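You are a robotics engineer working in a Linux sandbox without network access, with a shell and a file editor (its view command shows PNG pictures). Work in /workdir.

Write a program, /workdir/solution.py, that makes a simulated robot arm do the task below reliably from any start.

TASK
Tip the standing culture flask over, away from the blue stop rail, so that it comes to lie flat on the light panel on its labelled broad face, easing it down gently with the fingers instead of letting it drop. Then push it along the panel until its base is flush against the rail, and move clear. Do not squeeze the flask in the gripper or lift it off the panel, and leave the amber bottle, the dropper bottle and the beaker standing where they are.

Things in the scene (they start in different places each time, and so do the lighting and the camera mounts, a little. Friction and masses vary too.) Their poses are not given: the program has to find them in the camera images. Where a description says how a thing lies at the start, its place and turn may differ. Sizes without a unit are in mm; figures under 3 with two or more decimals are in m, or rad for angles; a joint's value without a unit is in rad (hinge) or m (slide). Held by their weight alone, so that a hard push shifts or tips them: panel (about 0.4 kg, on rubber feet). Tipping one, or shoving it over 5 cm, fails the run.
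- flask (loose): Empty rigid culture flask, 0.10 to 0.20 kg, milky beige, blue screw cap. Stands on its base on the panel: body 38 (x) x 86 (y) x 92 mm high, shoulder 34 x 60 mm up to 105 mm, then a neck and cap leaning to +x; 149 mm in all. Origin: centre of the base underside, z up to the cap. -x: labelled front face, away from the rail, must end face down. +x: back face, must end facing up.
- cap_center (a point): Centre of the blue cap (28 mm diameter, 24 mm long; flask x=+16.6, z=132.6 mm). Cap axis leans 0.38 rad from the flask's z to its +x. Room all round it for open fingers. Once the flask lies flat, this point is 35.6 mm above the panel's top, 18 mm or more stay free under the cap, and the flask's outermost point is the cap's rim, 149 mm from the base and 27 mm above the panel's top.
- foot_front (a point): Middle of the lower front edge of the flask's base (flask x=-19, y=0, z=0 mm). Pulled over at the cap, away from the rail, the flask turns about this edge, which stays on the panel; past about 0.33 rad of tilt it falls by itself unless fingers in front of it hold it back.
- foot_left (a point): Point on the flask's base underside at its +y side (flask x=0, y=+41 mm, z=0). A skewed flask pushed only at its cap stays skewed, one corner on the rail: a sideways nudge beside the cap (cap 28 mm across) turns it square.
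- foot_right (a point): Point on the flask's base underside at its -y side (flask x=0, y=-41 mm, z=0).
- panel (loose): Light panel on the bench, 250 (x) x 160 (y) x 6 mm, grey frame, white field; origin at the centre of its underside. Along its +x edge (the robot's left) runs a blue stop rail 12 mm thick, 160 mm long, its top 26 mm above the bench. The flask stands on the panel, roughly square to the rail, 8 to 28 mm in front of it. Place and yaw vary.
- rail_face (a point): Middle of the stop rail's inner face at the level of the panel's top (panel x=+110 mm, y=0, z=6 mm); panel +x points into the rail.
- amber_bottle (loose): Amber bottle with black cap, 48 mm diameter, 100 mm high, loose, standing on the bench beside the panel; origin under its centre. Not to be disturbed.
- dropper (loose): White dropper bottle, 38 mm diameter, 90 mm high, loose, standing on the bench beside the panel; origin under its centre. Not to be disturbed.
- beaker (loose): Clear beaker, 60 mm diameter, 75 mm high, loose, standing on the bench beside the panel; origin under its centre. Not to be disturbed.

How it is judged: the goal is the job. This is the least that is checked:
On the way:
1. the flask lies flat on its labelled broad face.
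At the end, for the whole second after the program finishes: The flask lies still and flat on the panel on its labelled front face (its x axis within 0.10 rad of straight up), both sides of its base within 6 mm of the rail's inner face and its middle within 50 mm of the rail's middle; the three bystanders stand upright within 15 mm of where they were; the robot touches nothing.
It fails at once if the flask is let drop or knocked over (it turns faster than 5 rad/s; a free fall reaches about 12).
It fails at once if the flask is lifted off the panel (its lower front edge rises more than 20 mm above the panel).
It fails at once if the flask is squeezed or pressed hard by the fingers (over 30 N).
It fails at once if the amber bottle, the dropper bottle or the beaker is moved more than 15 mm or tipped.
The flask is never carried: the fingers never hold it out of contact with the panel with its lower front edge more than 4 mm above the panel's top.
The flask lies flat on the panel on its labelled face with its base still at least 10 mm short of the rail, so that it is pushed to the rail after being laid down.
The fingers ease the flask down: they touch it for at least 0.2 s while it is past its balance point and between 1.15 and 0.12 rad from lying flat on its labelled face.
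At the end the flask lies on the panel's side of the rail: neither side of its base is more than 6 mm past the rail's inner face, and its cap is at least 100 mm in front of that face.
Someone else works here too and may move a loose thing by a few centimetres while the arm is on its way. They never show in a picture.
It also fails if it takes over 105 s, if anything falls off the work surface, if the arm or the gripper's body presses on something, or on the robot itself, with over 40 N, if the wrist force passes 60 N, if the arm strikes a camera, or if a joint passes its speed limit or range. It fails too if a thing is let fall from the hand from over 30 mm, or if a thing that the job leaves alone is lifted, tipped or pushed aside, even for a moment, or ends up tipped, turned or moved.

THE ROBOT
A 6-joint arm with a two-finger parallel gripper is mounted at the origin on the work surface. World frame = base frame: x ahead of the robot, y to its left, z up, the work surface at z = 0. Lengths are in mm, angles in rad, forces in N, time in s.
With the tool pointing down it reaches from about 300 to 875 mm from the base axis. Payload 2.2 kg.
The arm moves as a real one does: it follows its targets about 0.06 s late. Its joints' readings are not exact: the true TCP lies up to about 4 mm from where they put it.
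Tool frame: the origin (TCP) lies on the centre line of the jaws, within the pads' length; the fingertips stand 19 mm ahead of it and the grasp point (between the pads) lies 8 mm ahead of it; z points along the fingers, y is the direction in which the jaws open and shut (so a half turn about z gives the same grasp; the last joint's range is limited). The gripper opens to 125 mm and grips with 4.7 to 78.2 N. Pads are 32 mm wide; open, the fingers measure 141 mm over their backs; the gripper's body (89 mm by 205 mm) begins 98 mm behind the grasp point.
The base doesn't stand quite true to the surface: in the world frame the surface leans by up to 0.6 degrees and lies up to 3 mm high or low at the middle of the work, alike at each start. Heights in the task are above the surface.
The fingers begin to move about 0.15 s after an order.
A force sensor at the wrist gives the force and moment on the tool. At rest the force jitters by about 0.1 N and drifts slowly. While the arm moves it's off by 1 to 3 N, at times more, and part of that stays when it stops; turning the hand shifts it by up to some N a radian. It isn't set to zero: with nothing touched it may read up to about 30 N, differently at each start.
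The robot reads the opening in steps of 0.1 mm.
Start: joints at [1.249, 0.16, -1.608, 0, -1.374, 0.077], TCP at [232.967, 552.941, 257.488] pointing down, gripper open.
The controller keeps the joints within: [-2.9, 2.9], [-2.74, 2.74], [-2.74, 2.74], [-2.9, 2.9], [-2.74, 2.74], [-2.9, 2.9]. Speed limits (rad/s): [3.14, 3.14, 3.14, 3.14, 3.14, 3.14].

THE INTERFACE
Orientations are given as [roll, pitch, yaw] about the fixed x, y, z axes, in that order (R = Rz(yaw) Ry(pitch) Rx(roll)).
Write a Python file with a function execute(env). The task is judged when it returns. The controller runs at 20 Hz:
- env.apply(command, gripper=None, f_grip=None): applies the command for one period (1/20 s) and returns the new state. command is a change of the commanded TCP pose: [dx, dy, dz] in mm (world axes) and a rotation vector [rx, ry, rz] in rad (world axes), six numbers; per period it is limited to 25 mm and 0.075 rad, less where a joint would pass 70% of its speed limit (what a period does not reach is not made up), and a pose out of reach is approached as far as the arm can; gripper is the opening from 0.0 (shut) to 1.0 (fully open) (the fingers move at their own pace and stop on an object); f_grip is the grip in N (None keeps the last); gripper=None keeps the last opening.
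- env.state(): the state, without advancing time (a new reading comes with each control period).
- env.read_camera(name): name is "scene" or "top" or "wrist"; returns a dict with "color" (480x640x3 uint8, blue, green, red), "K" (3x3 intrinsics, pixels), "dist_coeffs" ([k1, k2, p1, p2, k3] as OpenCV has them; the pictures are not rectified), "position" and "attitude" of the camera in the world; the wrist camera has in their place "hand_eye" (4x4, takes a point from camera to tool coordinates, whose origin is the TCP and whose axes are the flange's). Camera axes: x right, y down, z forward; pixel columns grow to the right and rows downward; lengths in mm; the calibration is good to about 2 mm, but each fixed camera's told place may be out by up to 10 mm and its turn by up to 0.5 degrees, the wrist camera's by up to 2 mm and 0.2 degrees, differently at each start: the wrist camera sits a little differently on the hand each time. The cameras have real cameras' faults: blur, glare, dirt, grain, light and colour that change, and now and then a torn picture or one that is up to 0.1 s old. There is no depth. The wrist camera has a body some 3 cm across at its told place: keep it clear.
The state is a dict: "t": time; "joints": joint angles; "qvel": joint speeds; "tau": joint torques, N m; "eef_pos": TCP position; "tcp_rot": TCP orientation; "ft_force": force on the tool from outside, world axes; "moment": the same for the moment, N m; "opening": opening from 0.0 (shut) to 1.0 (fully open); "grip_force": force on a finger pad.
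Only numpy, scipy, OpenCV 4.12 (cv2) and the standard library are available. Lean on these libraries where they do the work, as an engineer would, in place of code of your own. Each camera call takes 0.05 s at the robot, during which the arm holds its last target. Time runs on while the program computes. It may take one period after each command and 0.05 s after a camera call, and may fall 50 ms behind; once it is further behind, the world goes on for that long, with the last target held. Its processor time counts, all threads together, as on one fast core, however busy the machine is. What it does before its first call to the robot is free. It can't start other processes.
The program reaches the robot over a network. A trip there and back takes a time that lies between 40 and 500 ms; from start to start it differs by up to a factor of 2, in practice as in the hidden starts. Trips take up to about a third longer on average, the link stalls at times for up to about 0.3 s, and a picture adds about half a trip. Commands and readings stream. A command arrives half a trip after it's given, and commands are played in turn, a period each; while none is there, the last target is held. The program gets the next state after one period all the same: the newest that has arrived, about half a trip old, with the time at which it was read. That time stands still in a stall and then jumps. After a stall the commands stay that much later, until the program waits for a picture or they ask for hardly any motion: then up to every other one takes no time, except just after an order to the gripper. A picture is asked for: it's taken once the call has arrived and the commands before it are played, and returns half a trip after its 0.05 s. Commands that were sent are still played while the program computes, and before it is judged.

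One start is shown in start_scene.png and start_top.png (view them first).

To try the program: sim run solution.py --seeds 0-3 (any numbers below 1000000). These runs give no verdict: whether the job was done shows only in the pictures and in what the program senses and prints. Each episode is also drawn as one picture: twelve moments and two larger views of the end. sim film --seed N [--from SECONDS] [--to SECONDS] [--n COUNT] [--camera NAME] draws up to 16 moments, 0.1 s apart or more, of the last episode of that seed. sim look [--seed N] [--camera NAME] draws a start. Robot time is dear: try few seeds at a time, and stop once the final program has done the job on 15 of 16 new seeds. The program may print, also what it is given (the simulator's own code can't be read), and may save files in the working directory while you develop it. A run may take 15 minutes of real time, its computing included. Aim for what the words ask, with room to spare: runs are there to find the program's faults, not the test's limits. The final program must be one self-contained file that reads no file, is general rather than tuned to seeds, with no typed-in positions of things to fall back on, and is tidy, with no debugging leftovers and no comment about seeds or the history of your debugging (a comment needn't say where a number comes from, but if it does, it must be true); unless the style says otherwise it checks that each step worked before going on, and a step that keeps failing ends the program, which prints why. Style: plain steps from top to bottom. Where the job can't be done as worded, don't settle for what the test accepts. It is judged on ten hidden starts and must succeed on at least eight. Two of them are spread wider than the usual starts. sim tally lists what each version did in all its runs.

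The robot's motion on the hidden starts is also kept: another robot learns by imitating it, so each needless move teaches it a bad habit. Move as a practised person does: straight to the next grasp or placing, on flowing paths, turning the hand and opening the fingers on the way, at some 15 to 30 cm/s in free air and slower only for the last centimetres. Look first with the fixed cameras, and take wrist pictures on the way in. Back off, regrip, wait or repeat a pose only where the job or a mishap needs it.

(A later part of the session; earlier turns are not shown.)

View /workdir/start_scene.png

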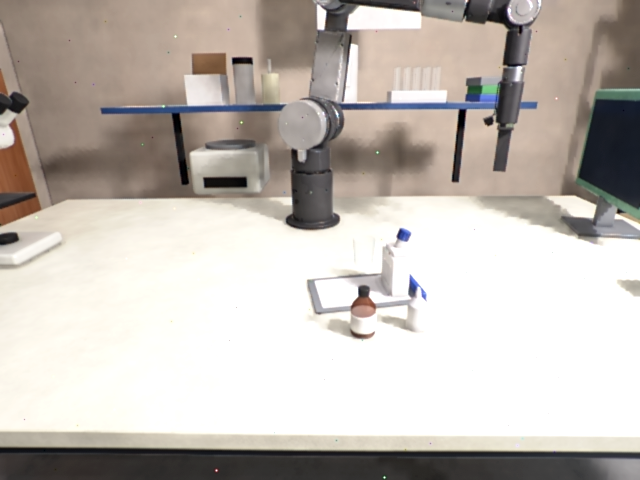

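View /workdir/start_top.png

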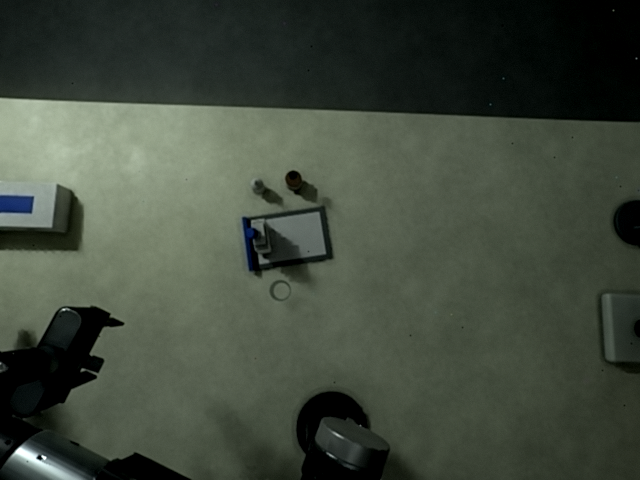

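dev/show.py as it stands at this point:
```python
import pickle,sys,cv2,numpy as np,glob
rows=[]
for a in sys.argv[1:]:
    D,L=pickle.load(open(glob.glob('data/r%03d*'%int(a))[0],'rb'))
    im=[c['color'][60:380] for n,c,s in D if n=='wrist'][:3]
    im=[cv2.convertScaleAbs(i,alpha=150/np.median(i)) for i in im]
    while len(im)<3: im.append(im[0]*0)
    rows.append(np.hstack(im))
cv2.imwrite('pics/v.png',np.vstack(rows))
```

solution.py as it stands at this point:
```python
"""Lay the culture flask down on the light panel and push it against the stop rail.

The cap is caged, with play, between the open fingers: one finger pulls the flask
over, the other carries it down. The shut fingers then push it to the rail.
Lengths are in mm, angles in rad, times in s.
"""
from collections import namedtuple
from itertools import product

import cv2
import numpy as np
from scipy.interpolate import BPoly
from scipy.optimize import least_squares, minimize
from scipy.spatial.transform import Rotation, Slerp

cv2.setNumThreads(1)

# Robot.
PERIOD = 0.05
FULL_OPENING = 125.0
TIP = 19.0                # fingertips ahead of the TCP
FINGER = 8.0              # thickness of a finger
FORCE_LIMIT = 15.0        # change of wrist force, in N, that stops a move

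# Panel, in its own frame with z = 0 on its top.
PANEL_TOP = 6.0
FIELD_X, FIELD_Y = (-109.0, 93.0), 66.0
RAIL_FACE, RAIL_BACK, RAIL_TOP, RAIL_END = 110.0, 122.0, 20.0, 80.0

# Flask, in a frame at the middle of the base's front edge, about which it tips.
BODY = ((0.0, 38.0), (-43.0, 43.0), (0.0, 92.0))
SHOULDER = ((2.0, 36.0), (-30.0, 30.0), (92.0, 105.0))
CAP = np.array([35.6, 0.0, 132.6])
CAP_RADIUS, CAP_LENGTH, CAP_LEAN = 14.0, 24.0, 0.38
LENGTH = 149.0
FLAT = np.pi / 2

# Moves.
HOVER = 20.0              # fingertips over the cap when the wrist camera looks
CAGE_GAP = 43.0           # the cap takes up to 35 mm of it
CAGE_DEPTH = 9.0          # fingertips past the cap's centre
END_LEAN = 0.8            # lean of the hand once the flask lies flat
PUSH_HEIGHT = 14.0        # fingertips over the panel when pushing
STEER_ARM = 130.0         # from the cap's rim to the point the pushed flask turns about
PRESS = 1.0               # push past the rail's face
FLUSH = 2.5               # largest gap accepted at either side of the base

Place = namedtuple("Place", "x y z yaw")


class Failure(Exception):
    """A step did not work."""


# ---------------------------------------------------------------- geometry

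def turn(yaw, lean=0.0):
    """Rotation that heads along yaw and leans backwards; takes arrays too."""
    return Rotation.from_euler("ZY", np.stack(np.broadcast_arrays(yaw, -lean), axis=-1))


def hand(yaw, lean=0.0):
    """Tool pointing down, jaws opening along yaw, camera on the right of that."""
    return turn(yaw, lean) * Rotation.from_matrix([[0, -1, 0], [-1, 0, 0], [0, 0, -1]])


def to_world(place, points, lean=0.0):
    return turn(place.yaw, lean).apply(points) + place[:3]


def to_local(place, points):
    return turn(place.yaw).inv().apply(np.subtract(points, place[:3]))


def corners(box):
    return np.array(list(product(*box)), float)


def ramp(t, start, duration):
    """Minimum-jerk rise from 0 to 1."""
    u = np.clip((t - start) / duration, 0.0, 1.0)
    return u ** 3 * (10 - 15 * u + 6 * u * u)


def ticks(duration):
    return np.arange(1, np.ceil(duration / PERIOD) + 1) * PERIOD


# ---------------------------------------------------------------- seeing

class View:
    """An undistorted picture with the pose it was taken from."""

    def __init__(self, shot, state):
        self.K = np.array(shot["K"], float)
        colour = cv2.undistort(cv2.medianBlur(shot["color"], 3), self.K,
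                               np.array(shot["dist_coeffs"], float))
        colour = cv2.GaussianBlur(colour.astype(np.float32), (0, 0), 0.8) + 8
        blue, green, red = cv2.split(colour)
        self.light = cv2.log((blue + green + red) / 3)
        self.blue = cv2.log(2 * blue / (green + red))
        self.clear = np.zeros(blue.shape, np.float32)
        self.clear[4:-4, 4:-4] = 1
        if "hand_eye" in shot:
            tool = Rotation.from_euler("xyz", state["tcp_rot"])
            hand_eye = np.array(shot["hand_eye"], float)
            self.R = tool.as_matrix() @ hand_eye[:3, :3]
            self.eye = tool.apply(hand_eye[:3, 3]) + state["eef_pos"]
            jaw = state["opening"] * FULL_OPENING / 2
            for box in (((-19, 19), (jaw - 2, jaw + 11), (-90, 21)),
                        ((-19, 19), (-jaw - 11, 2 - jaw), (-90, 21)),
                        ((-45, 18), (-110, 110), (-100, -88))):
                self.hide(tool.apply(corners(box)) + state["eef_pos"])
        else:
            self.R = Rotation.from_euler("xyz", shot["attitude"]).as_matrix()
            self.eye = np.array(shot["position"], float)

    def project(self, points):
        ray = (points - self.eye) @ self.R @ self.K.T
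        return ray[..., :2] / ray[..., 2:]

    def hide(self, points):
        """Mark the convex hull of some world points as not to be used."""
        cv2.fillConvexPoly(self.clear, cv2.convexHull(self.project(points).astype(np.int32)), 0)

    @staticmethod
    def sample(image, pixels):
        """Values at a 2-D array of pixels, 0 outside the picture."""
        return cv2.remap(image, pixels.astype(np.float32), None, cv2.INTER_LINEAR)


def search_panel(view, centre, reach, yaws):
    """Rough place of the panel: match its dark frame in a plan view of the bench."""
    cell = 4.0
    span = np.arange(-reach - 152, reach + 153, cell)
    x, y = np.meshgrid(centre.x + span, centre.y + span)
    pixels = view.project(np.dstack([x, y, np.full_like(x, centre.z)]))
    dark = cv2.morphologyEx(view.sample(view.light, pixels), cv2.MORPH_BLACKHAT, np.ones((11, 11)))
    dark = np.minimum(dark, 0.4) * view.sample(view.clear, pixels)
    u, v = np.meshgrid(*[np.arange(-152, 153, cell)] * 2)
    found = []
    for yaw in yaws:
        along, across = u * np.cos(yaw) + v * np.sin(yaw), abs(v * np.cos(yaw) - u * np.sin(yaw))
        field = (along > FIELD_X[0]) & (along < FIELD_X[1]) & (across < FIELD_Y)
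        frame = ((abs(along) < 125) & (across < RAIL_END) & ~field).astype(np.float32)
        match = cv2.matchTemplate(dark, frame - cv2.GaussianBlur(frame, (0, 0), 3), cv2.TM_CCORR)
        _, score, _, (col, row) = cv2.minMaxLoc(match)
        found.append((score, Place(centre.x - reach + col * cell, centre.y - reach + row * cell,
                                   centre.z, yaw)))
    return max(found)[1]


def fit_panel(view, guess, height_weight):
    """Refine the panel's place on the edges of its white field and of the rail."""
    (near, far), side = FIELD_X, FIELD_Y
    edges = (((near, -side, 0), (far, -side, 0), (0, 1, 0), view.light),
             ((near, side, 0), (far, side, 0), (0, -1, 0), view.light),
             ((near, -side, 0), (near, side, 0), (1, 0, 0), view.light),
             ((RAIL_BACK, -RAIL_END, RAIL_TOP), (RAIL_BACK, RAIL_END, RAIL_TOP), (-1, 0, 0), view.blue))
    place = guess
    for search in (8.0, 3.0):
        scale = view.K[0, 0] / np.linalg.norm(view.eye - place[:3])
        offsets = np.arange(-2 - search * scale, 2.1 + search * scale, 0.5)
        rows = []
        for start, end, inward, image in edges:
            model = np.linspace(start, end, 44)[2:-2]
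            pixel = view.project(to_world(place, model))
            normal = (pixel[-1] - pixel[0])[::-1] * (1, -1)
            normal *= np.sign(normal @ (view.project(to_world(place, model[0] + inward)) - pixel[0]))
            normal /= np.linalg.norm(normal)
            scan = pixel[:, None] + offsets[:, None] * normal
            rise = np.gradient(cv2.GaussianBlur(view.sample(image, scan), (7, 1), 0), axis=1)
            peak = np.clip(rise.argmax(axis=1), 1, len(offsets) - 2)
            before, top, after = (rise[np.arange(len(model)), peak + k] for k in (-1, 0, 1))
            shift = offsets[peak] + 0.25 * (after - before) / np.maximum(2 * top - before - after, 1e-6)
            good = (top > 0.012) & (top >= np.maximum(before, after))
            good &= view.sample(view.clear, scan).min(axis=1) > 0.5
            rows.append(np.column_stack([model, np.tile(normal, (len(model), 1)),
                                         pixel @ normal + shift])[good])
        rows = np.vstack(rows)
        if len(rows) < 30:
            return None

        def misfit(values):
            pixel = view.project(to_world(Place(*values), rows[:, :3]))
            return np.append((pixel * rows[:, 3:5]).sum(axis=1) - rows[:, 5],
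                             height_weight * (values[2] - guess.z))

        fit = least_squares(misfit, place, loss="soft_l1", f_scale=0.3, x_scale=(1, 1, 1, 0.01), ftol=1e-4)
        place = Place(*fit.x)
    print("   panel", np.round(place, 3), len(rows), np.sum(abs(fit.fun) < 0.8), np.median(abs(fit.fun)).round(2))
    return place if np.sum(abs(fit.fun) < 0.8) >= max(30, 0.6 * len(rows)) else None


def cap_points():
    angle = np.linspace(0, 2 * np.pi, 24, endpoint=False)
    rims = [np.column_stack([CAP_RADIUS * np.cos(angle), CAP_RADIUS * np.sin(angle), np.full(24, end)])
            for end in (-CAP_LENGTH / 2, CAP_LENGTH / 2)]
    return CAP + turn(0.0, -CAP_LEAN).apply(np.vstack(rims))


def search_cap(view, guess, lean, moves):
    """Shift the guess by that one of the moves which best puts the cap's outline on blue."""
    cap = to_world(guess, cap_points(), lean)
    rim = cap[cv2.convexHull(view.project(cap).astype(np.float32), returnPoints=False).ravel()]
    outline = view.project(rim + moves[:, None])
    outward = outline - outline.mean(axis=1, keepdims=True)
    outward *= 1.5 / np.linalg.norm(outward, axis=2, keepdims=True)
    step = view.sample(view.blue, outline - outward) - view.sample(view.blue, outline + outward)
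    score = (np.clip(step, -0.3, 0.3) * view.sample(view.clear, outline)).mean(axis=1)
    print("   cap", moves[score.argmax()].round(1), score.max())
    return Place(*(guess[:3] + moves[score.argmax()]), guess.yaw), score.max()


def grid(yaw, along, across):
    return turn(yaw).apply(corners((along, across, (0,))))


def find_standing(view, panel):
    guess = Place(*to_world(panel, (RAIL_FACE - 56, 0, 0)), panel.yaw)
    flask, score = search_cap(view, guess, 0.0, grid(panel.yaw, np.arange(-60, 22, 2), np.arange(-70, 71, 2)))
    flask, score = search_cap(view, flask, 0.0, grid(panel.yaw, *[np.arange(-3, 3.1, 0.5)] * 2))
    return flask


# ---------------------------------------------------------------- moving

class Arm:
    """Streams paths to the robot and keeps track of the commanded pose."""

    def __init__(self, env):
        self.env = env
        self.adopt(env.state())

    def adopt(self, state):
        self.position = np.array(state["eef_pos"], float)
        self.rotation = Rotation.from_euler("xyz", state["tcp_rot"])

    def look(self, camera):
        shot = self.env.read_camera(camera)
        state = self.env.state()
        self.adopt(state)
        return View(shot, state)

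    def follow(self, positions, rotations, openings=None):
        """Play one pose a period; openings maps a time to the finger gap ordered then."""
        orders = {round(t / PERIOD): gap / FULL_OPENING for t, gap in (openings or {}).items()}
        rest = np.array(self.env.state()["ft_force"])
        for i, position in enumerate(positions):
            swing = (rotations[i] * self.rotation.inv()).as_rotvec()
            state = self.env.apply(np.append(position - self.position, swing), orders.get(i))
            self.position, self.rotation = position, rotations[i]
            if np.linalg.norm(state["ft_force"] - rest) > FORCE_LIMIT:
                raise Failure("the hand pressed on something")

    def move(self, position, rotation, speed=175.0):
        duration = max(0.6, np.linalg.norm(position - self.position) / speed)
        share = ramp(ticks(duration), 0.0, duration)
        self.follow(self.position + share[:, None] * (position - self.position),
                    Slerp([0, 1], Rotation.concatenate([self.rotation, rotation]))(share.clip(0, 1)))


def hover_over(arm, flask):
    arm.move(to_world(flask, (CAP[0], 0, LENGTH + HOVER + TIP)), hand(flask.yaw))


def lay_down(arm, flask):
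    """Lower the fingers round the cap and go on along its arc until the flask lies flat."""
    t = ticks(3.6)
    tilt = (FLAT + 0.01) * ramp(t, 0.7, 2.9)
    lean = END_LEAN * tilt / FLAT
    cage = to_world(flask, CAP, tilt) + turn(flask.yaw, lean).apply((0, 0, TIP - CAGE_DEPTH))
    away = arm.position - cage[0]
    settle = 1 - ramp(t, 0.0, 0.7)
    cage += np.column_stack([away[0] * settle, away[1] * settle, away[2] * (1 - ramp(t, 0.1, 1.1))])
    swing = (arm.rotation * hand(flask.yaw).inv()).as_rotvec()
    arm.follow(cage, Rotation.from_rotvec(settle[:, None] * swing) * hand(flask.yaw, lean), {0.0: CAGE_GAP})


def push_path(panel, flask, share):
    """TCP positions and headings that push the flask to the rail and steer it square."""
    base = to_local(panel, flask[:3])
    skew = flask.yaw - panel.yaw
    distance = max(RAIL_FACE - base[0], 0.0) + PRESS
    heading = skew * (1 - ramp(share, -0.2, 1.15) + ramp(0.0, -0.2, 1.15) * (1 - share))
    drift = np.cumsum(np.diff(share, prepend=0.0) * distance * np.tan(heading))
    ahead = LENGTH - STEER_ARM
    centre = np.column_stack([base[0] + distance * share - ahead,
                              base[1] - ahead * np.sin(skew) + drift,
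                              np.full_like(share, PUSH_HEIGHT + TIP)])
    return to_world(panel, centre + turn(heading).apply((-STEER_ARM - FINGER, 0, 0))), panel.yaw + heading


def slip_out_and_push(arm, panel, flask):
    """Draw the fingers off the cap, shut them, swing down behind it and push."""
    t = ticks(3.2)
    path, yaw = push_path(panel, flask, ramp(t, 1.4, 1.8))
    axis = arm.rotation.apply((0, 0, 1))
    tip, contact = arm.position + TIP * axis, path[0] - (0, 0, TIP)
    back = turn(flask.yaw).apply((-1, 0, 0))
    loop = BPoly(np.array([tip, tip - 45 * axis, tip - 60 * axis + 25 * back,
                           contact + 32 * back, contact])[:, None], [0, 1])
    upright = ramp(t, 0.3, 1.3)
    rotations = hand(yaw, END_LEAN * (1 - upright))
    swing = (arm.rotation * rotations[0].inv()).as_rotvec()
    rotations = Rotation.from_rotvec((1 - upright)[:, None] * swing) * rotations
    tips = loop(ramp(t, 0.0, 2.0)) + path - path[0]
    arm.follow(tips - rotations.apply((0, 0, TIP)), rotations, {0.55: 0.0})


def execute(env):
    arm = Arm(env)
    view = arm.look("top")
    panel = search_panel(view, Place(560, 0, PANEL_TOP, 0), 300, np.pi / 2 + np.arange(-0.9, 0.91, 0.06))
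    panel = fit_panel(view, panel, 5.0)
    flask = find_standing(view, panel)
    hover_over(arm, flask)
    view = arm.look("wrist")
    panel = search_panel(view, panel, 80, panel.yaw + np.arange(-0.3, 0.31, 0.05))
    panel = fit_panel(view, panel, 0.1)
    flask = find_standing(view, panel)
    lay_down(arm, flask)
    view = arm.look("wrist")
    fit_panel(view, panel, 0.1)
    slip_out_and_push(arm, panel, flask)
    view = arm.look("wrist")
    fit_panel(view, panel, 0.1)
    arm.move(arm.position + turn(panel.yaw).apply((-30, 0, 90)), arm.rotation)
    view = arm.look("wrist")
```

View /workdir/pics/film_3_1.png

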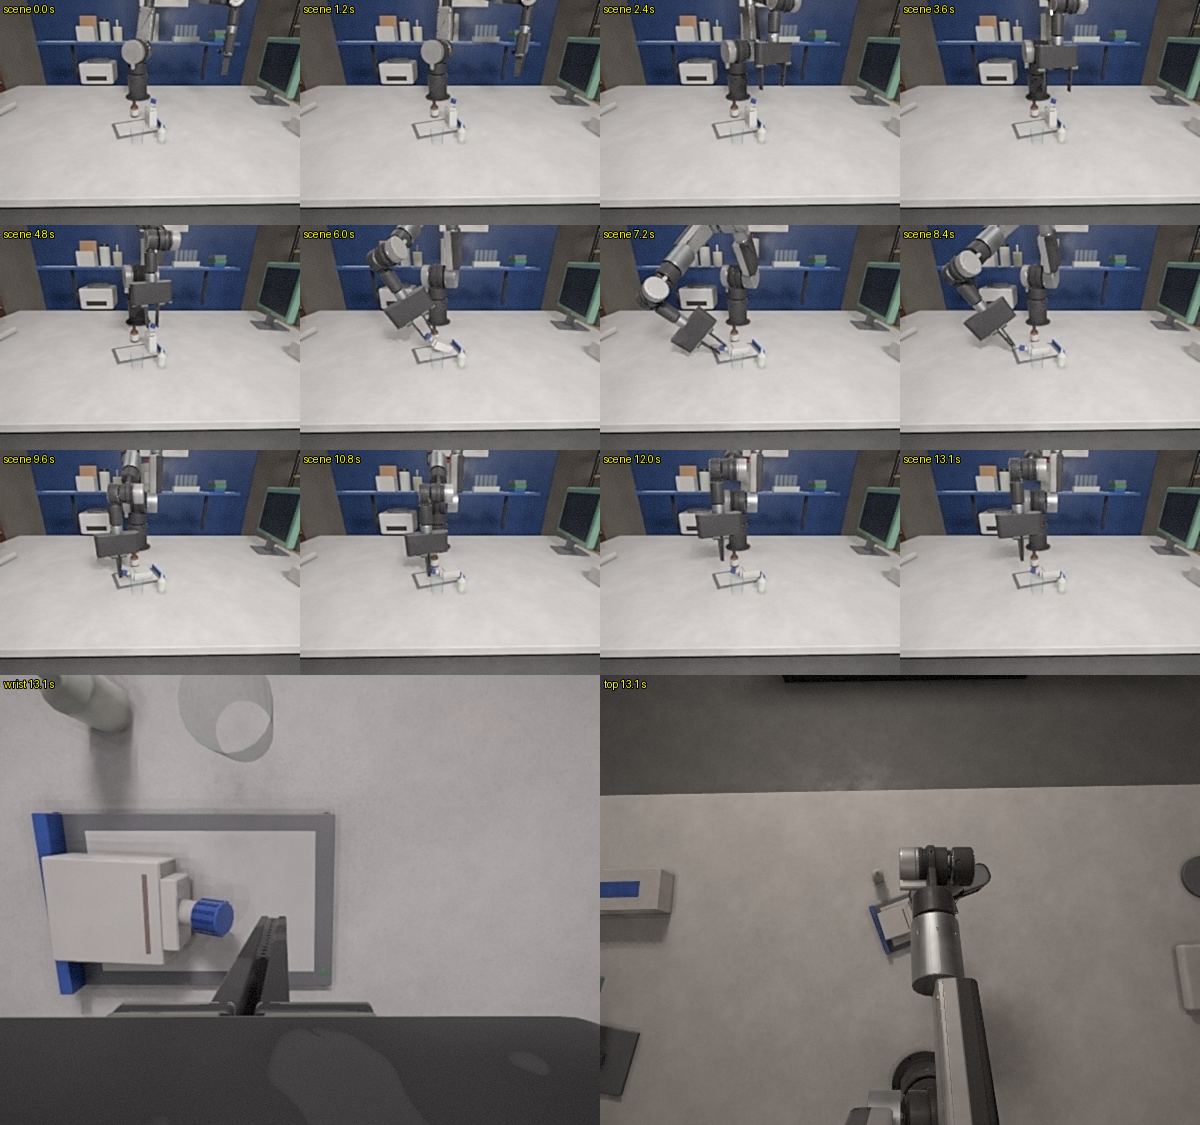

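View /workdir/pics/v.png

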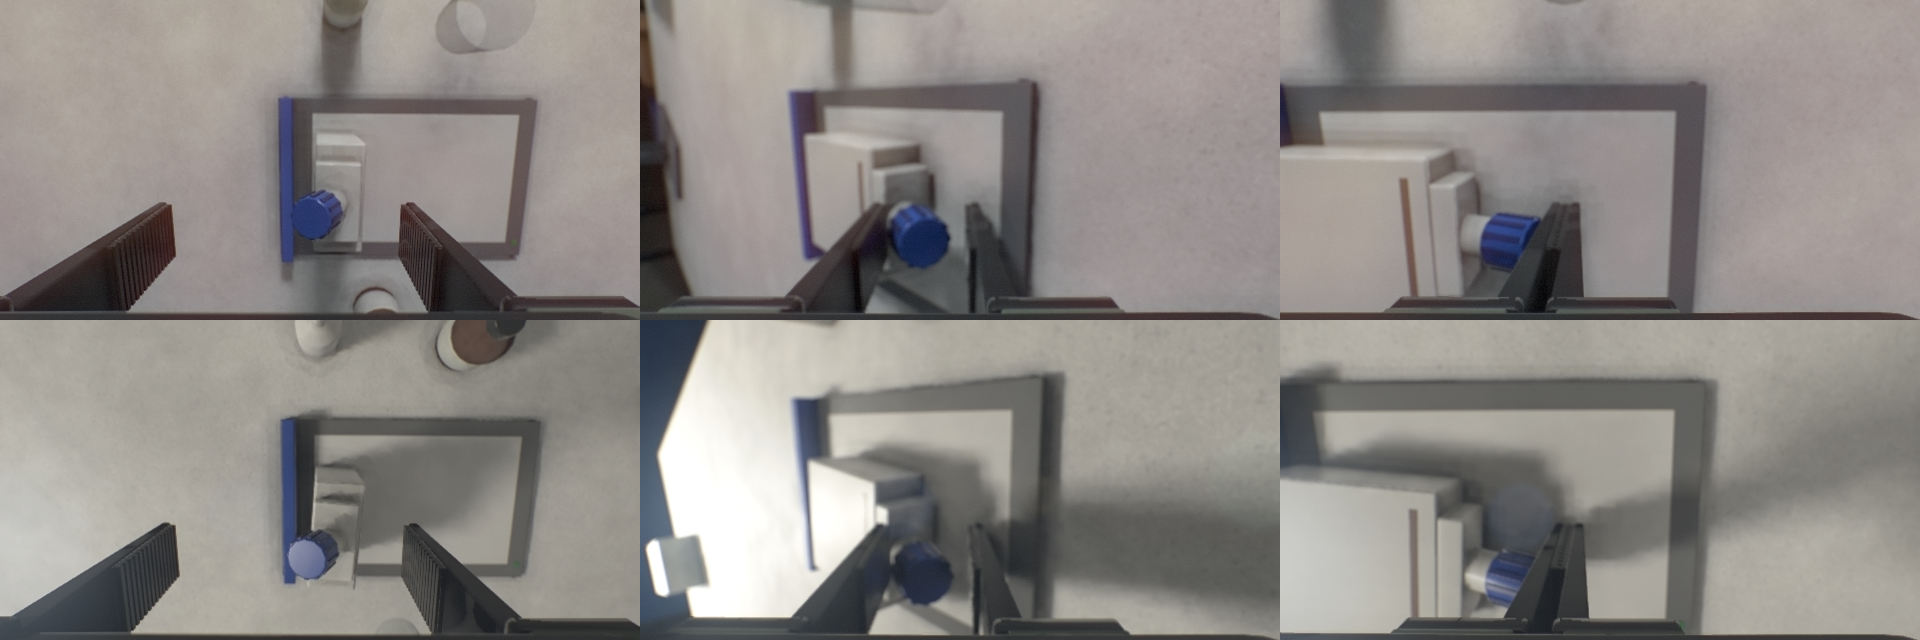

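```bash
cd /workdir; python3 - <<'E'
s=open('solution.py').read()
a=s.index('def cap_points'); b=s.index('# ---------------------------------------------------------------- moving')
s=s[:a]+'''def cap_outline(view, flask, lean):
    """Points of the cap's two rims that make up its outline in the picture."""
    angle = np.linspace(0, 2 * np.pi, 24, endpoint=False)
    rims = [(CAP_RADIUS * np.cos(a), CAP_RADIUS * np.sin(a), end * CAP_LENGTH / 2)
            for a in angle for end in (-1, 1)]
    rims = CAP + turn(0.0, -CAP_LEAN).apply(rims)
    pixels = view.project(to_world(flask, rims, lean)).astype(np.float32)
    return rims[cv2.convexHull(pixels, returnPoints=False).ravel()]


def visible_edges(view, flask, lean):
    """The body's and shoulder's edges, cut into short pieces; only those the camera sees."""
    pieces = []
    for box in (BODY, SHOULDER):
        for a, b in combinations(corners(box), 2):
            if np.count_nonzero(a - b) == 1:
                count = max(1, round(np.linalg.norm(a - b) / 18))
                pieces.extend(np.linspace(a, b, 6 * count + 2)[1:-1].reshape(count, 6, 3))
    pieces = np.array(pieces)
    middle = pieces.mean(axis=1)
    eye = turn(flask.yaw, lean).inv().apply(view.eye - flask[:3])
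    rays = middle[:, None] + np.linspace(0, 0.5, 150)[:, None] * (eye - middle)[:, None]
    hidden = (np.linalg.norm(rays - CAP, axis=2) < CAP_RADIUS + 4).any(axis=1)
    for low, high in (np.transpose(BODY), np.transpose(SHOULDER)):
        hidden |= ((rays > low + 0.05) & (rays < high - 0.05)).all(axis=2).any(axis=1)
    return pieces[~hidden]


def project_trials(view, trials, points, lean):
    """Pixels of flask points for each row (x, y, z, yaw) of trials."""
    return view.project(points @ turn(trials[:, 3], lean).inv().as_matrix() + trials[:, None, :3])


def cap_score(view, trials, outline, lean):
    """How much bluer the picture is just inside the cap's outline than just outside."""
    pixels = project_trials(view, trials, outline, lean)
    outward = pixels - pixels.mean(axis=1, keepdims=True)
    outward *= 2.0 / np.linalg.norm(outward, axis=2, keepdims=True)
    step = view.sample(view.blue, pixels - outward) - view.sample(view.blue, pixels + outward)
    return (np.clip(step, -0.3, 0.3) * view.sample(view.clear, pixels)).mean(axis=1)


def edge_score(view, trials, pieces, lean):
    """How sharply the brightness steps across the flask's edges."""
    pixels = project_trials(view, trials, pieces.reshape(-1, 3), lean)
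    shape = len(trials), len(pieces), -1
    slope = (view.sample(view.slope, pixels) * view.sample(view.clear, pixels)[..., None])
    slope = slope.reshape(*shape, 2).mean(axis=2)
    ends = pixels.reshape(*shape, 2)
    along = ends[:, :, -1] - ends[:, :, 0]
    length = np.linalg.norm(along, axis=2)
    across = abs(slope[..., 0] * along[..., 1] - slope[..., 1] * along[..., 0]) / length
    return (np.log1p(across / 0.01) * length).sum(axis=1) / length.sum(axis=1)


def trials_round(flask, lean, pivot, along, across, yaws):
    """Places got by shifting the flask and turning it about one of its points."""
    steps = np.stack(np.meshgrid(along, across, 0.0, yaws), axis=-1).reshape(-1, 4)
    yaw = flask.yaw + steps[:, 3]
    origin = to_world(flask, pivot, lean) + turn(flask.yaw).apply(steps[:, :3]) - turn(yaw, lean).apply(pivot)
    return np.column_stack([origin, yaw])


def spread(reach, step):
    return np.arange(-reach, reach + step / 2, step)


def search_cap(view, guess, lean, reach):
    """Shift the guess so that its cap lies on the cap in the picture."""
    trials = trials_round(guess, lean, CAP, spread(reach[0], 2), spread(reach[1], 2), 0.0)
    score = cap_score(view, trials, cap_outline(view, guess, lean), lean)
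    return Place(*trials[score.argmax()]), score.max()


def fit_flask(view, flask, lean, yaw_reach):
    """Refine the flask's place on its edges and its cap, starting with the cap in place."""
    for pivot, reach, step, yaws in ((CAP, 2.0, 1.0, spread(yaw_reach, 0.015)),
                                     (np.mean(BODY, axis=1), 1.2, 0.4, spread(0.02, 0.004))):
        trials = trials_round(flask, lean, pivot, spread(reach, step), spread(reach, step), yaws)
        edges = edge_score(view, trials, visible_edges(view, flask, lean), lean)
        cap = cap_score(view, trials, cap_outline(view, flask, lean), lean)
        best = (edges + cap).argmax()
        flask = Place(*trials[best])
    return flask, edges[best], cap[best]


def find_standing(view, panel):
    guess = Place(*to_world(panel, (RAIL_FACE - 75, 0, 0)), panel.yaw)
    flask, score = search_cap(view, guess, 0.0, (44, 64))
    return flask


'''+s[b:]
s=s.replace('import product','import combinations, product')
s=s.replace("        self.blue = cv2.log","        self.slope = cv2.merge(np.gradient(self.light)[::-1])\n        self.blue = cv2.log")
s=s.replace("CAGE_GAP = 43.0","CAGE_GAP = 46.0").replace("(FLAT + 0.01) *","FLAT *")
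a=s.index('    flask = find_standing(view, panel)\n    lay_down')
s=s[:a]+'''    flask = find_standing(view, panel)
    flask, *q = fit_flask(view, flask, 0.0, 0.3); print(to_local(panel, flask[:3]), flask.yaw - panel.yaw, q)
    lay_down(arm, flask)
    view = arm.look("wrist")
    seen = fit_panel(view, panel, 0.1)
    guess = Place(*to_world(seen, to_local(panel, flask[:3])), flask.yaw - panel.yaw + seen.yaw)
    guess, _ = search_cap(view, guess, FLAT, (20, 20))
    guess, *q = fit_flask(view, guess, FLAT, 0.15); print(to_local(seen, guess[:3]), guess.yaw - seen.yaw, q)
    slip_out_and_push(arm, panel, flask)
    arm.move(arm.position + turn(panel.yaw).apply((-14, 0, 120)), arm.rotation)
    view = arm.look("wrist")
    seen = fit_panel(view, panel, 0.1)
    guess = Place(*to_world(seen, (RAIL_FACE, to_local(panel, flask[:3])[1], 0)), seen.yaw)
    guess, _ = search_cap(view, guess, FLAT, (20, 20))
    guess, *q = fit_flask(view, guess, FLAT, 0.15); print(to_local(seen, guess[:3]), guess.yaw - seen.yaw, q)
'''
open('solution.py','w').write(s)
E
cat > dev/t1.py <<'E'
import sys; sys.path.insert(0,'/workdir')
from solution import *
import pickle,time,glob
np.set_printoptions(precision=3,suppress=True)
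def draw(view,shot,fl,lean,Z=2.6):
    im=cv2.undistort(shot['color'],view.K,np.array(shot['dist_coeffs']))
    c=view.project(to_world(fl,np.array([25,0,75.]),lean)); x0=int(np.clip(c[0]-120,0,400));y0=int(np.clip(c[1]-90,0,300))
    im=im[y0:y0+180,x0:x0+240]; im=cv2.resize(cv2.convertScaleAbs(im,alpha=160/np.median(im)),None,fx=Z,fy=Z,interpolation=cv2.INTER_CUBIC)
    for p in view.project(to_world(fl,np.vstack([visible_edges(view,fl,lean).reshape(-1,3)[::2],cap_outline(view,fl,lean)]),lean)):
        cv2.circle(im,tuple(np.round((p-(x0,y0)+.5)*Z-.5).astype(int)),1,(0,0,255),-1)
    return im
rows=[]
for a in sys.argv[1:]:
    D,L=pickle.load(open(glob.glob('data/r%03d*'%int(a))[0],'rb')); print('run',a)
    view=View(*D[0][1:]);panel = search_panel(view, Place(560, 0, PANEL_TOP, 0), 300, np.pi / 2 + np.arange(-0.9, 0.91, 0.06));panel=fit_panel(view,panel,5)
    f=find_standing(view,panel);print('top',to_local(panel,f[:3]))
    view=View(*D[1][1:]);panel = fit_panel(view,search_panel(view, panel, 80, panel.yaw + np.arange(-0.3, 0.31, 0.05)),.1)
    t=time.time();flask,*q=fit_flask(view,find_standing(view,panel),0.,.3);print(to_local(panel, flask[:3]), round(flask.yaw - panel.yaw,3), np.array(q),time.time()-t)
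    row=[draw(view,D[1][1],flask,0.)]
    for i in (2,-1):
        view=View(*D[i][1:]);seen=fit_panel(view,panel,.1)
        l=to_local(panel, flask[:3])
        if i<0:l[0]=110
        guess = Place(*to_world(seen, l), flask.yaw - panel.yaw + seen.yaw)
        guess, _ = search_cap(view, guess, FLAT, (20, 20))
        guess, *q = fit_flask(view, guess, FLAT, 0.15); print(to_local(seen, guess[:3]), round(guess.yaw - seen.yaw,3), np.array(q))
        row.append(draw(view,D[i][1],guess,FLAT))
    rows.append(np.hstack(row))
cv2.imwrite('pics/v.png',np.vstack(rows))
E
python3 dev/t1.py 1 2
```

View /workdir/pics/v.png

```text
run 1
   panel [500.119  34.076   6.019   1.914] 160 161 0.13
top [47. -0.  0.]
   panel [501.83   16.861   7.581   1.911] 139 126 0.15
[52.403 -4.452  0.   ] 0.011 [1.664 0.215] 0.08996367454528809
   panel [501.689  22.585   7.332   1.914] 104 99 0.08
[54.671 -3.01   0.   ] -0.034 [1.299 0.198]
   panel [497.49   20.123   4.079   1.91 ] 124 115 0.08
[108.171  -4.232   0.   ] -0.053 [1.724 0.246]
run 2
   panel [617.504 -73.565   6.043   1.268] 160 156 0.49
top [59.  6. -0.]
   panel [599.72  -75.716   7.772   1.266] 133 128 0.09
[59.42 10.98 -0.  ] -0.1 [1.858 0.146] 0.09726762771606445
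   panel [603.742 -66.496   4.385   1.273] 104 96 0.12
[58.862 12.03  -0.   ] -0.07 [1.232 0.105]
   panel [597.431 -72.368   2.295   1.264] 125 120 0.11
[106.205   7.358  -0.   ] -0.115 [2.018 0.209]
```

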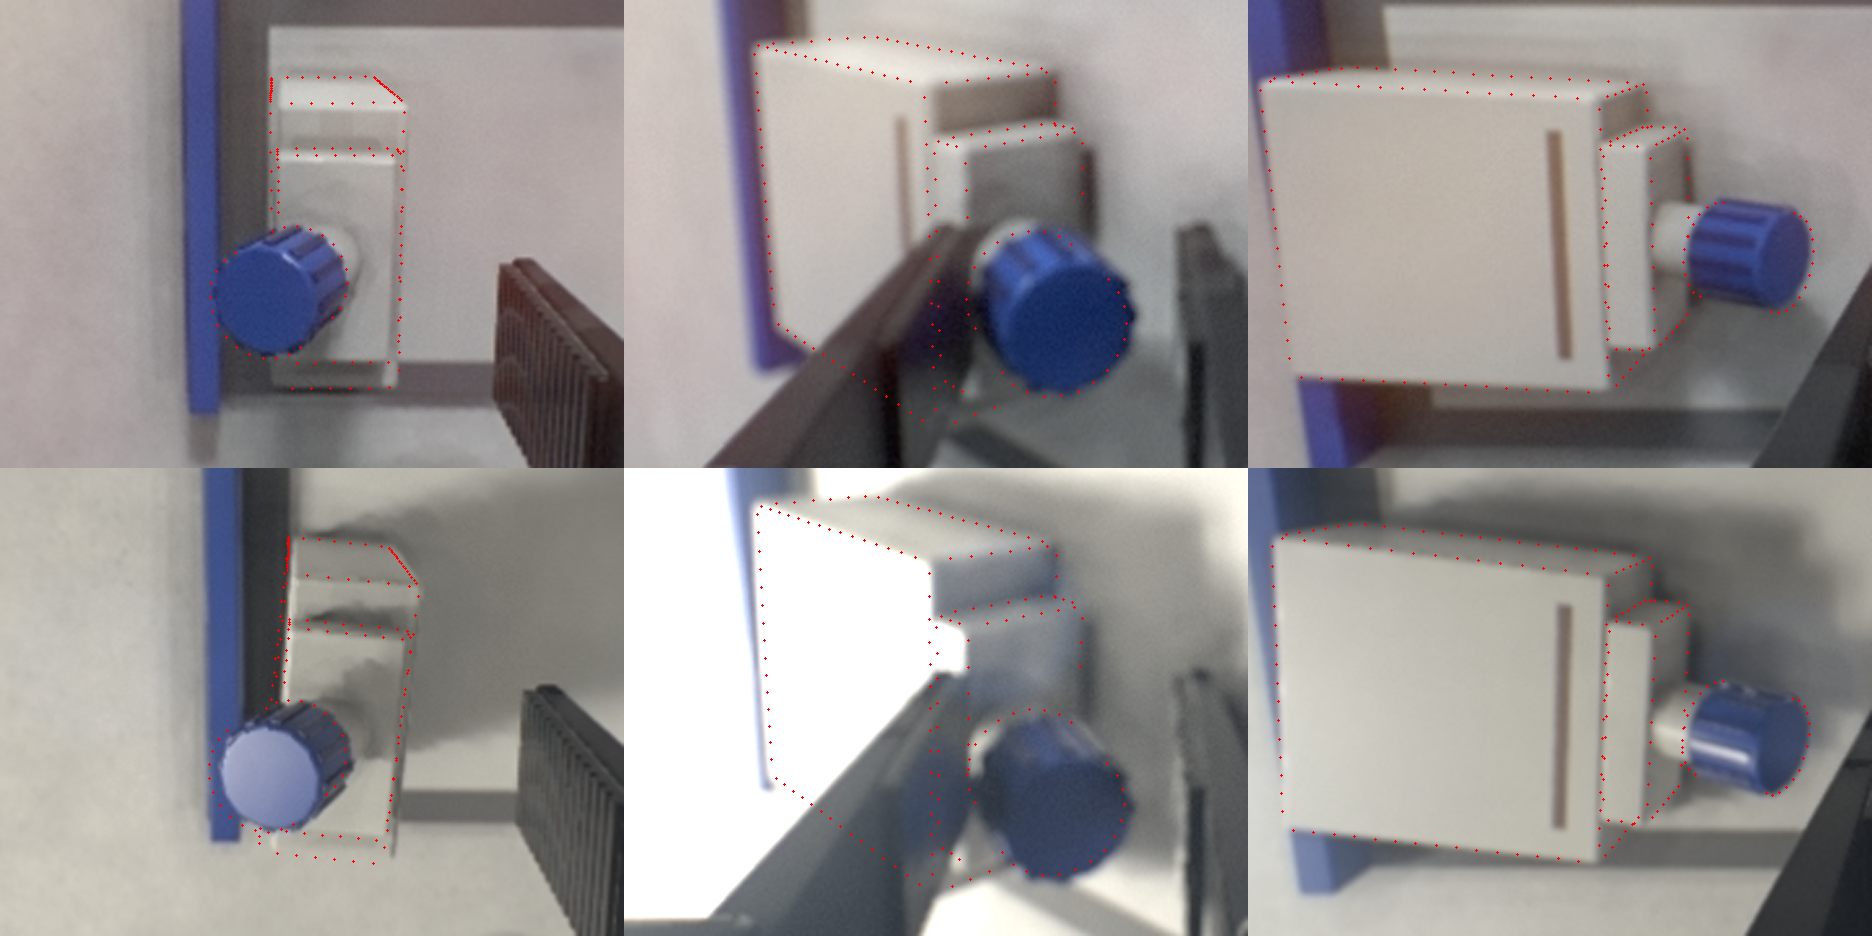

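```bash
cd /workdir; cat > dev/log.py <<'E'
import pickle,sys,glob,numpy as np
np.set_printoptions(precision=2,suppress=True,linewidth=170)
D,L=pickle.load(open(glob.glob('data/r%03d*'%int(sys.argv[1]))[0],'rb'))
for n,c,s in D: print(n,s['t'],s['eef_pos'],s['qvel'])
P=np.array(D[0][2]['eef_pos'])
for i,(c,g,s) in enumerate(L):
    P=P+c[:3]
    if i>=int(sys.argv[2]) and i%int(sys.argv[3])==0: print(i,round(s['t'],2),P,s['eef_pos'],np.round(s['tcp_rot'],3),s['ft_force']-D[1][2]['ft_force'],round(s['opening']*125,1),round(s['grip_force'],1))
E
python3 dev/log.py 2 56 2
```

```text
top 0.1917 [230.64 548.49 251.85] [-0.  0. -0.  0.  0.  0.]
wrist 4.3667 [641.29  23.57 199.77] [-0.  0. -0. -0. -0. -0.]
wrist 8.2333 [ 568.72 -150.57   49.25] [-0. -0. -0.  0. -0. -0.]
wrist 11.7 [ 578.55 -118.03   40.47] [ 0. -0. -0.  0. -0.  0.]
wrist 12.5667 [ 569.37 -144.38  130.45] [-0.    0.02  0.01 -0.    0.01 -0.  ]
56 3.1 [593.65  77.66 200.47] [568.42 114.19 209.24] [ 3.14 -0.01 -0.05] [ 0.45  0.51 -0.66] 125.0 0.0
58 3.2 [604.52  63.57 198.93] [582.21  96.17 207.11] [ 3.14 -0.01 -0.1 ] [-0.41 -0.65  0.4 ] 125.0 0.0
60 3.3 [613.8   51.54 197.61] [594.55  80.05 205.21] [ 3.14 -0.01 -0.14] [ 0.58 -1.32  0.16] 125.0 0.0
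62 3.4 [621.48  41.57 196.53] [605.85  66.31 203.74] [ 3.14 -0.01 -0.18] [ 0.08 -0.29  0.22] 125.0 0.0
64 3.5 [627.59  33.65 195.66] [615.92  54.87 202.7 ] [ 3.14 -0.01 -0.21] [0.13 0.17 0.38] 125.0 0.0
66 3.6 [632.21  27.65 195.01] [624.18  45.41 201.71] [ 3.14 -0.01 -0.24] [-0.06 -0.18  0.39] 125.0 0.0
68 3.7 [635.46  23.44 194.55] [630.37  37.8  200.92] [ 3.14 -0.01 -0.26] [ 0.21 -0.74  0.35] 125.0 0.0
70 3.8 [637.51  20.78 194.26] [634.79  31.99 200.35] [ 3.14 -0.01 -0.28] [0.34 0.42 0.73] 125.0 0.0
72 3.9 [638.59  19.38 194.1 ] [637.93  27.9  199.99] [ 3.14 -0.01 -0.29] [-0.05  0.17  0.26] 125.0 0.0
74 4.0 [638.98  18.88 194.05] [639.91  25.34 199.8 ] [ 3.14 -0.01 -0.3 ] [0.39 0.5  0.02] 125.0 0.0
76 4.1 [639.02  18.82 194.04] [640.92  24.03 199.72] [ 3.14 -0.01 -0.3 ] [ 0.17 -0.22 -0.02] 125.0 0.0
78 4.47 [638.55  18.67 194.04] [641.29  23.57 199.77] [ 3.14 -0.01 -0.3 ] [-0.04  0.28  0.06] 125.0 0.0
80 4.57 [636.1   17.91 193.72] [641.29  23.54 199.77] [ 3.14 -0.01 -0.3 ] [0.04 0.32 0.07] 125.0 0.0
82 4.67 [631.61  16.49 191.83] [641.3   23.19 199.77] [ 3.14 -0.01 -0.3 ] [0.21 0.26 0.24] 124.6 0.0
84 4.77 [626.28  14.82 187.68] [639.6   22.17 199.81] [ 3.14 -0.01 -0.3 ] [0.7  0.64 0.48] 105.9 0.0
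86 4.87 [621.78  13.41 181.36] [634.11  20.57 198.01] [ 3.14 -0.01 -0.3 ] [-0.    0.16  0.4 ] 79.4 0.0
88 4.97 [619.34  12.64 173.53] [628.57  19.   193.79] [ 3.14 -0.   -0.3 ] [-0.77 -0.23  0.31] 52.5 0.0
90 5.07 [618.87  12.49 165.16] [623.89  17.55 187.38] [ 3.14 -0.   -0.3 ] [-0.61 -0.14 -0.28] 44.2 0.0
92 5.17 [618.84  12.41 157.35] [621.22  16.81 179.51] [ 3.14 -0.   -0.31] [-1.01 -0.49 -0.65] 43.1 0.0
94 5.27 [618.67  11.88 151.18] [621.43  16.82 171.65] [-3.14 -0.   -0.31] [0.52 0.22 0.4 ] 43.0 0.0
96 5.37 [618.25  10.53 147.38] [621.12  16.91 162.95] [-3.14  0.   -0.3 ] [-0.21  0.73 -0.9 ] 43.0 0.0
98 5.47 [617.48   8.09 146.08] [620.67  16.6  156.19] [-3.14  0.   -0.3 ] [-0.08  0.29 -0.5 ] 43.0 0.0
100 5.57 [616.3    4.36 146.58] [620.29  15.32 152.43] [-3.13  0.   -0.3 ] [-0.32  0.79 -0.17] 43.0 0.0
102 5.67 [614.68  -0.81 147.53] [619.44  12.84 150.51] [-3.12  0.   -0.3 ] [ 0.29  0.16 -1.12] 43.0 0.0
104 5.77 [612.58  -7.46 148.44] [618.36   9.18 151.47] [-3.11  0.   -0.3 ] [0.08 0.28 0.46] 43.0 0.1
106 5.87 [610.02 -15.59 149.09] [617.14   3.77 153.25] [-3.09  0.   -0.3 ] [-0.3  -0.44  0.03] 43.0 0.1
108 5.97 [607.02 -25.12 149.22] [615.06  -2.98 154.49] [-3.06 -0.   -0.3 ] [-0.78  1.18  0.13] 43.0 0.1
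110 6.07 [603.64 -35.86 148.53] [612.57 -11.22 155.35] [-3.03 -0.   -0.3 ] [-0.85  0.81  0.93] 43.0 0.1
112 6.17 [599.95 -47.58 146.77] [609.64 -20.87 155.67] [-3.  -0.  -0.3] [-0.06  0.59  0.55] 43.0 0.0
114 6.27 [596.05 -59.94 143.71] [606.34 -31.8  155.19] [-2.96 -0.   -0.3 ] [ 0.2  -1.08  0.37] 43.0 0.0
116 6.37 [592.07 -72.58 139.23] [602.81 -43.75 153.59] [-2.91 -0.   -0.3 ] [-0.2   1.96  0.31] 43.0 0.0
118 6.47 [588.13 -85.1  133.31] [599.77 -56.74 151.17] [-2.87 -0.01 -0.3 ] [0.28 0.58 0.58] 43.0 0.1
120 6.57 [584.35 -97.1  126.05] [596.25 -69.82 147.33] [-2.82 -0.01 -0.31] [ 0.99  0.23 -0.35] 43.0 0.1
122 6.67 [ 580.84 -108.24  117.64] [592.1  -82.74 141.13] [-2.77 -0.01 -0.31] [-0.82 -0.85 -0.79] 43.0 0.1
124 6.77 [ 577.69 -118.25  108.41] [586.93 -94.71 132.47] [-2.72 -0.01 -0.31] [ 1.21  0.64 -0.65] 43.0 0.1
126 6.87 [ 574.95 -126.95   98.73] [ 582.92 -106.03  123.41] [-2.67 -0.   -0.31] [ 0.5  -0.06  0.78] 43.0 0.1
128 6.97 [ 572.65 -134.25   88.99] [ 579.79 -116.37  113.95] [-2.62 -0.   -0.31] [ 0.03 -0.42 -0.31] 43.0 0.2
130 7.07 [ 570.79 -140.18   79.59] [ 576.93 -125.3   103.85] [-2.57 -0.   -0.31] [-0.3   0.19 -0.36] 43.0 0.2
132 7.17 [ 569.32 -144.82   70.9 ] [ 574.53 -132.78   93.71] [-2.52 -0.   -0.31] [ 0.68  0.02 -0.47] 43.0 0.2
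134 7.27 [ 568.22 -148.34   63.21] [ 572.57 -138.81   83.92] [-2.48 -0.   -0.31] [-0.07 -1.02  0.45] 43.0 0.2
136 7.37 [ 567.41 -150.9    56.73] [ 571.04 -143.5    74.89] [-2.45 -0.   -0.31] [-0.67  0.08 -0.65] 43.0 0.2
138 7.47 [ 566.85 -152.69   51.58] [ 569.89 -147.02   66.9 ] [-2.42 -0.   -0.31] [ 0.22 -0.41 -0.74] 43.0 0.2
140 7.57 [ 566.47 -153.87   47.79] [ 569.08 -148.97   60.66] [-2.39 -0.   -0.31] [ 0.12 -0.25 -0.44] 43.0 0.3
142 7.67 [ 566.24 -154.6    45.28] [ 568.89 -149.67   56.25] [-2.37 -0.   -0.31] [ 0.41  0.18 -0.11] 43.0 0.0
144 7.77 [ 566.12 -154.98   43.89] [ 568.74 -150.27   52.78] [-2.35  0.   -0.31] [-0.54  0.18 -0.55] 43.0 0.0
146 7.87 [ 566.08 -155.13   43.33] [ 568.62 -150.53   50.54] [-2.35  0.   -0.31] [-0.65  0.12 -0.26] 43.0 0.0
148 7.97 [ 566.07 -155.15   43.25] [ 568.6  -150.67   49.41] [-2.34 -0.   -0.3 ] [ 0.02 -0.11 -0.02] 43.0 0.0
150 8.33 [ 566.03 -155.29   43.39] [ 568.68 -150.57   49.23] [-2.34 -0.   -0.3 ] [-0.17  0.03 -0.26] 43.0 0.0
152 8.43 [ 565.74 -156.21   44.31] [ 568.66 -150.58   49.17] [-2.34 -0.   -0.3 ] [0.09 0.1  0.07] 43.0 0.0
154 8.53 [ 565.03 -158.45   46.48] [ 568.4  -150.75   49.1 ] [-2.34  0.   -0.3 ] [ 0.04  0.35 -0.01] 43.0 0.0
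156 8.63 [ 563.82 -162.3    50.07] [ 568.09 -151.2    49.72] [-2.33  0.   -0.3 ] [ 0.17  0.05 -0.38] 43.0 0.0
158 8.73 [ 562.12 -167.69   54.96] [ 567.09 -153.14   51.29] [-2.33  0.   -0.3 ] [ 0.81  0.34 -1.54] 43.0 0.0
160 8.83 [ 560.04 -174.25   60.51] [ 565.57 -157.69   54.58] [-2.34  0.   -0.31] [-0.29 -0.34 -0.29] 43.0 0.0
162 8.93 [ 557.79 -181.38   65.62] [ 563.28 -163.8    59.79] [-2.36  0.   -0.31] [-0.77  1.35 -0.98] 43.0 0.0
164 9.03 [ 555.62 -188.18   68.99] [ 562.11 -173.14   66.56] [-2.41  0.   -0.31] [-0.45 -0.74 -0.45] 43.0 0.0
166 9.13 [ 553.85 -193.68   69.55] [ 559.85 -180.43   72.37] [-2.48  0.   -0.31] [-0.01 -1.08 -1.19] 35.3 0.0
168 9.23 [ 552.74 -197.02   66.89] [ 558.04 -187.51   76.85] [-2.57 -0.   -0.31] [ 0.46  0.29 -0.25] 11.0 0.0
170 9.33 [ 552.44 -197.76   61.45] [ 556.83 -192.72   78.75] [-2.68 -0.   -0.31] [ 0.5  -0.53  0.85] 1.3 0.0
172 9.43 [ 552.95 -195.94   54.45] [ 556.16 -195.3    77.09] [-2.8  -0.   -0.31] [1.28 0.81 1.7 ] 0.5 0.0
174 9.53 [ 554.09 -192.11   47.44] [ 555.99 -194.84   71.99] [-2.9  -0.   -0.31] [ 0.66 -0.39  0.24] 0.5 0.0
176 9.63 [ 555.6  -187.17   41.69] [ 556.28 -191.68   64.59] [-3.   -0.   -0.31] [ 0.15 -0.91 -0.3 ] 0.5 0.0
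178 9.73 [ 557.2  -181.99   37.84] [ 556.95 -186.74   56.89] [-3.07 -0.   -0.31] [ 0.51 -0.49 -0.83] 0.5 0.0
180 9.83 [ 558.75 -177.03   35.81] [ 558.78 -181.35   51.26] [-3.11 -0.   -0.31] [ 1.    0.36 -0.41] 0.5 0.0
182 9.93 [ 560.19 -172.43   35.  ] [ 560.07 -176.15   46.94] [-3.13 -0.   -0.31] [-0.1   0.01 -0.59] 0.5 0.0
184 10.03 [ 561.48 -168.32   34.8 ] [ 561.88 -172.39   44.26] [-3.14 -0.   -0.31] [-0.05  0.67  0.54] 0.5 0.0
186 10.13 [ 562.67 -164.55   34.77] [ 562.81 -168.69   42.4 ] [-3.14 -0.   -0.31] [-0.01 -0.44 -0.1 ] 0.5 0.0
188 10.23 [ 563.87 -160.73   34.77] [ 563.83 -165.1    41.68] [-3.14 -0.   -0.31] [-1.04 -1.45  1.42] 0.5 0.7
190 10.33 [ 565.24 -156.38   34.77] [ 565.24 -161.23   41.43] [-3.14 -0.   -0.31] [-0.17 -1.33  1.43] 0.5 0.7
192 10.43 [ 566.76 -151.55   34.77] [ 566.2  -157.09   40.98] [ 3.14 -0.   -0.31] [-0.73 -1.45  1.93] 0.5 0.8
194 10.53 [ 568.36 -146.47   34.77] [ 567.37 -152.41   40.6 ] [ 3.14  0.   -0.31] [-0.5  -1.02  1.18] 0.5 0.7
196 10.63 [ 569.96 -141.4    34.77] [ 568.5  -147.25   40.18] [ 3.14  0.   -0.31] [-0.57 -1.31  0.61] 0.5 0.7
198 10.73 [ 571.48 -136.57   34.77] [ 569.65 -141.9    39.77] [ 3.14  0.   -0.31] [-0.57 -1.07  1.53] 0.5 0.7
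200 10.83 [ 572.85 -132.22   34.77] [ 571.06 -136.68   39.53] [ 3.14  0.   -0.31] [-0.93 -1.72  1.56] 0.5 0.7
202 10.93 [ 574.01 -128.54   34.77] [ 573.31 -131.94   39.98] [ 3.14  0.   -0.3 ] [-0.64 -1.28  1.85] 0.5 0.7
204 11.03 [ 574.91 -125.67   34.77] [ 575.13 -127.66   40.23] [ 3.14  0.   -0.3 ] [-0.48 -1.22  1.62] 0.5 0.7
206 11.13 [ 575.55 -123.66   34.77] [ 576.49 -124.04   40.3 ] [-3.14 -0.   -0.3 ] [-0.61 -0.99  1.52] 0.5 0.7
208 11.23 [ 575.92 -122.48   34.77] [ 577.52 -121.12   40.32] [-3.14 -0.   -0.31] [-0.69 -1.02  1.65] 0.5 0.7
210 11.33 [ 576.07 -121.99   34.77] [ 578.23 -119.18   40.36] [-3.14 -0.   -0.31] [-0.91 -1.05  1.25] 0.5 0.7
212 11.43 [ 576.1  -121.91   34.77] [ 578.54 -118.35   40.42] [ 3.14 -0.   -0.31] [-0.68 -2.03  1.86] 0.5 1.4
214 11.8 [ 575.78 -122.93   37.97] [ 578.56 -117.86   40.46] [-3.14 -0.   -0.31] [-0.73 -2.88  1.66] 0.5 1.6
216 11.9 [ 574.2  -127.92   53.66] [ 578.55 -117.68   40.46] [-3.14 -0.   -0.31] [-0.26 -3.13  1.69] 0.5 1.5
218 12.0 [ 571.59 -136.22   79.77] [ 576.63 -117.13   41.56] [-3.14  0.   -0.3 ] [ 0.8  -1.88 -1.7 ] 0.5 0.9
220 12.1 [ 568.98 -144.52  105.88] [ 572.42 -119.47   55.01] [-3.14  0.01 -0.3 ] [-0.64  1.82 -3.5 ] 0.5 0.0
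222 12.2 [ 567.4  -149.51  121.58] [ 572.84 -128.44   83.54] [-3.14  0.01 -0.3 ] [ 1.24 -0.9   0.39] 0.5 0.0
224 12.3 [ 567.08 -150.53  124.77] [ 572.55 -137.56  112.47] [-3.14 -0.   -0.3 ] [ 0.09 -0.95  2.19] 0.5 0.0
```

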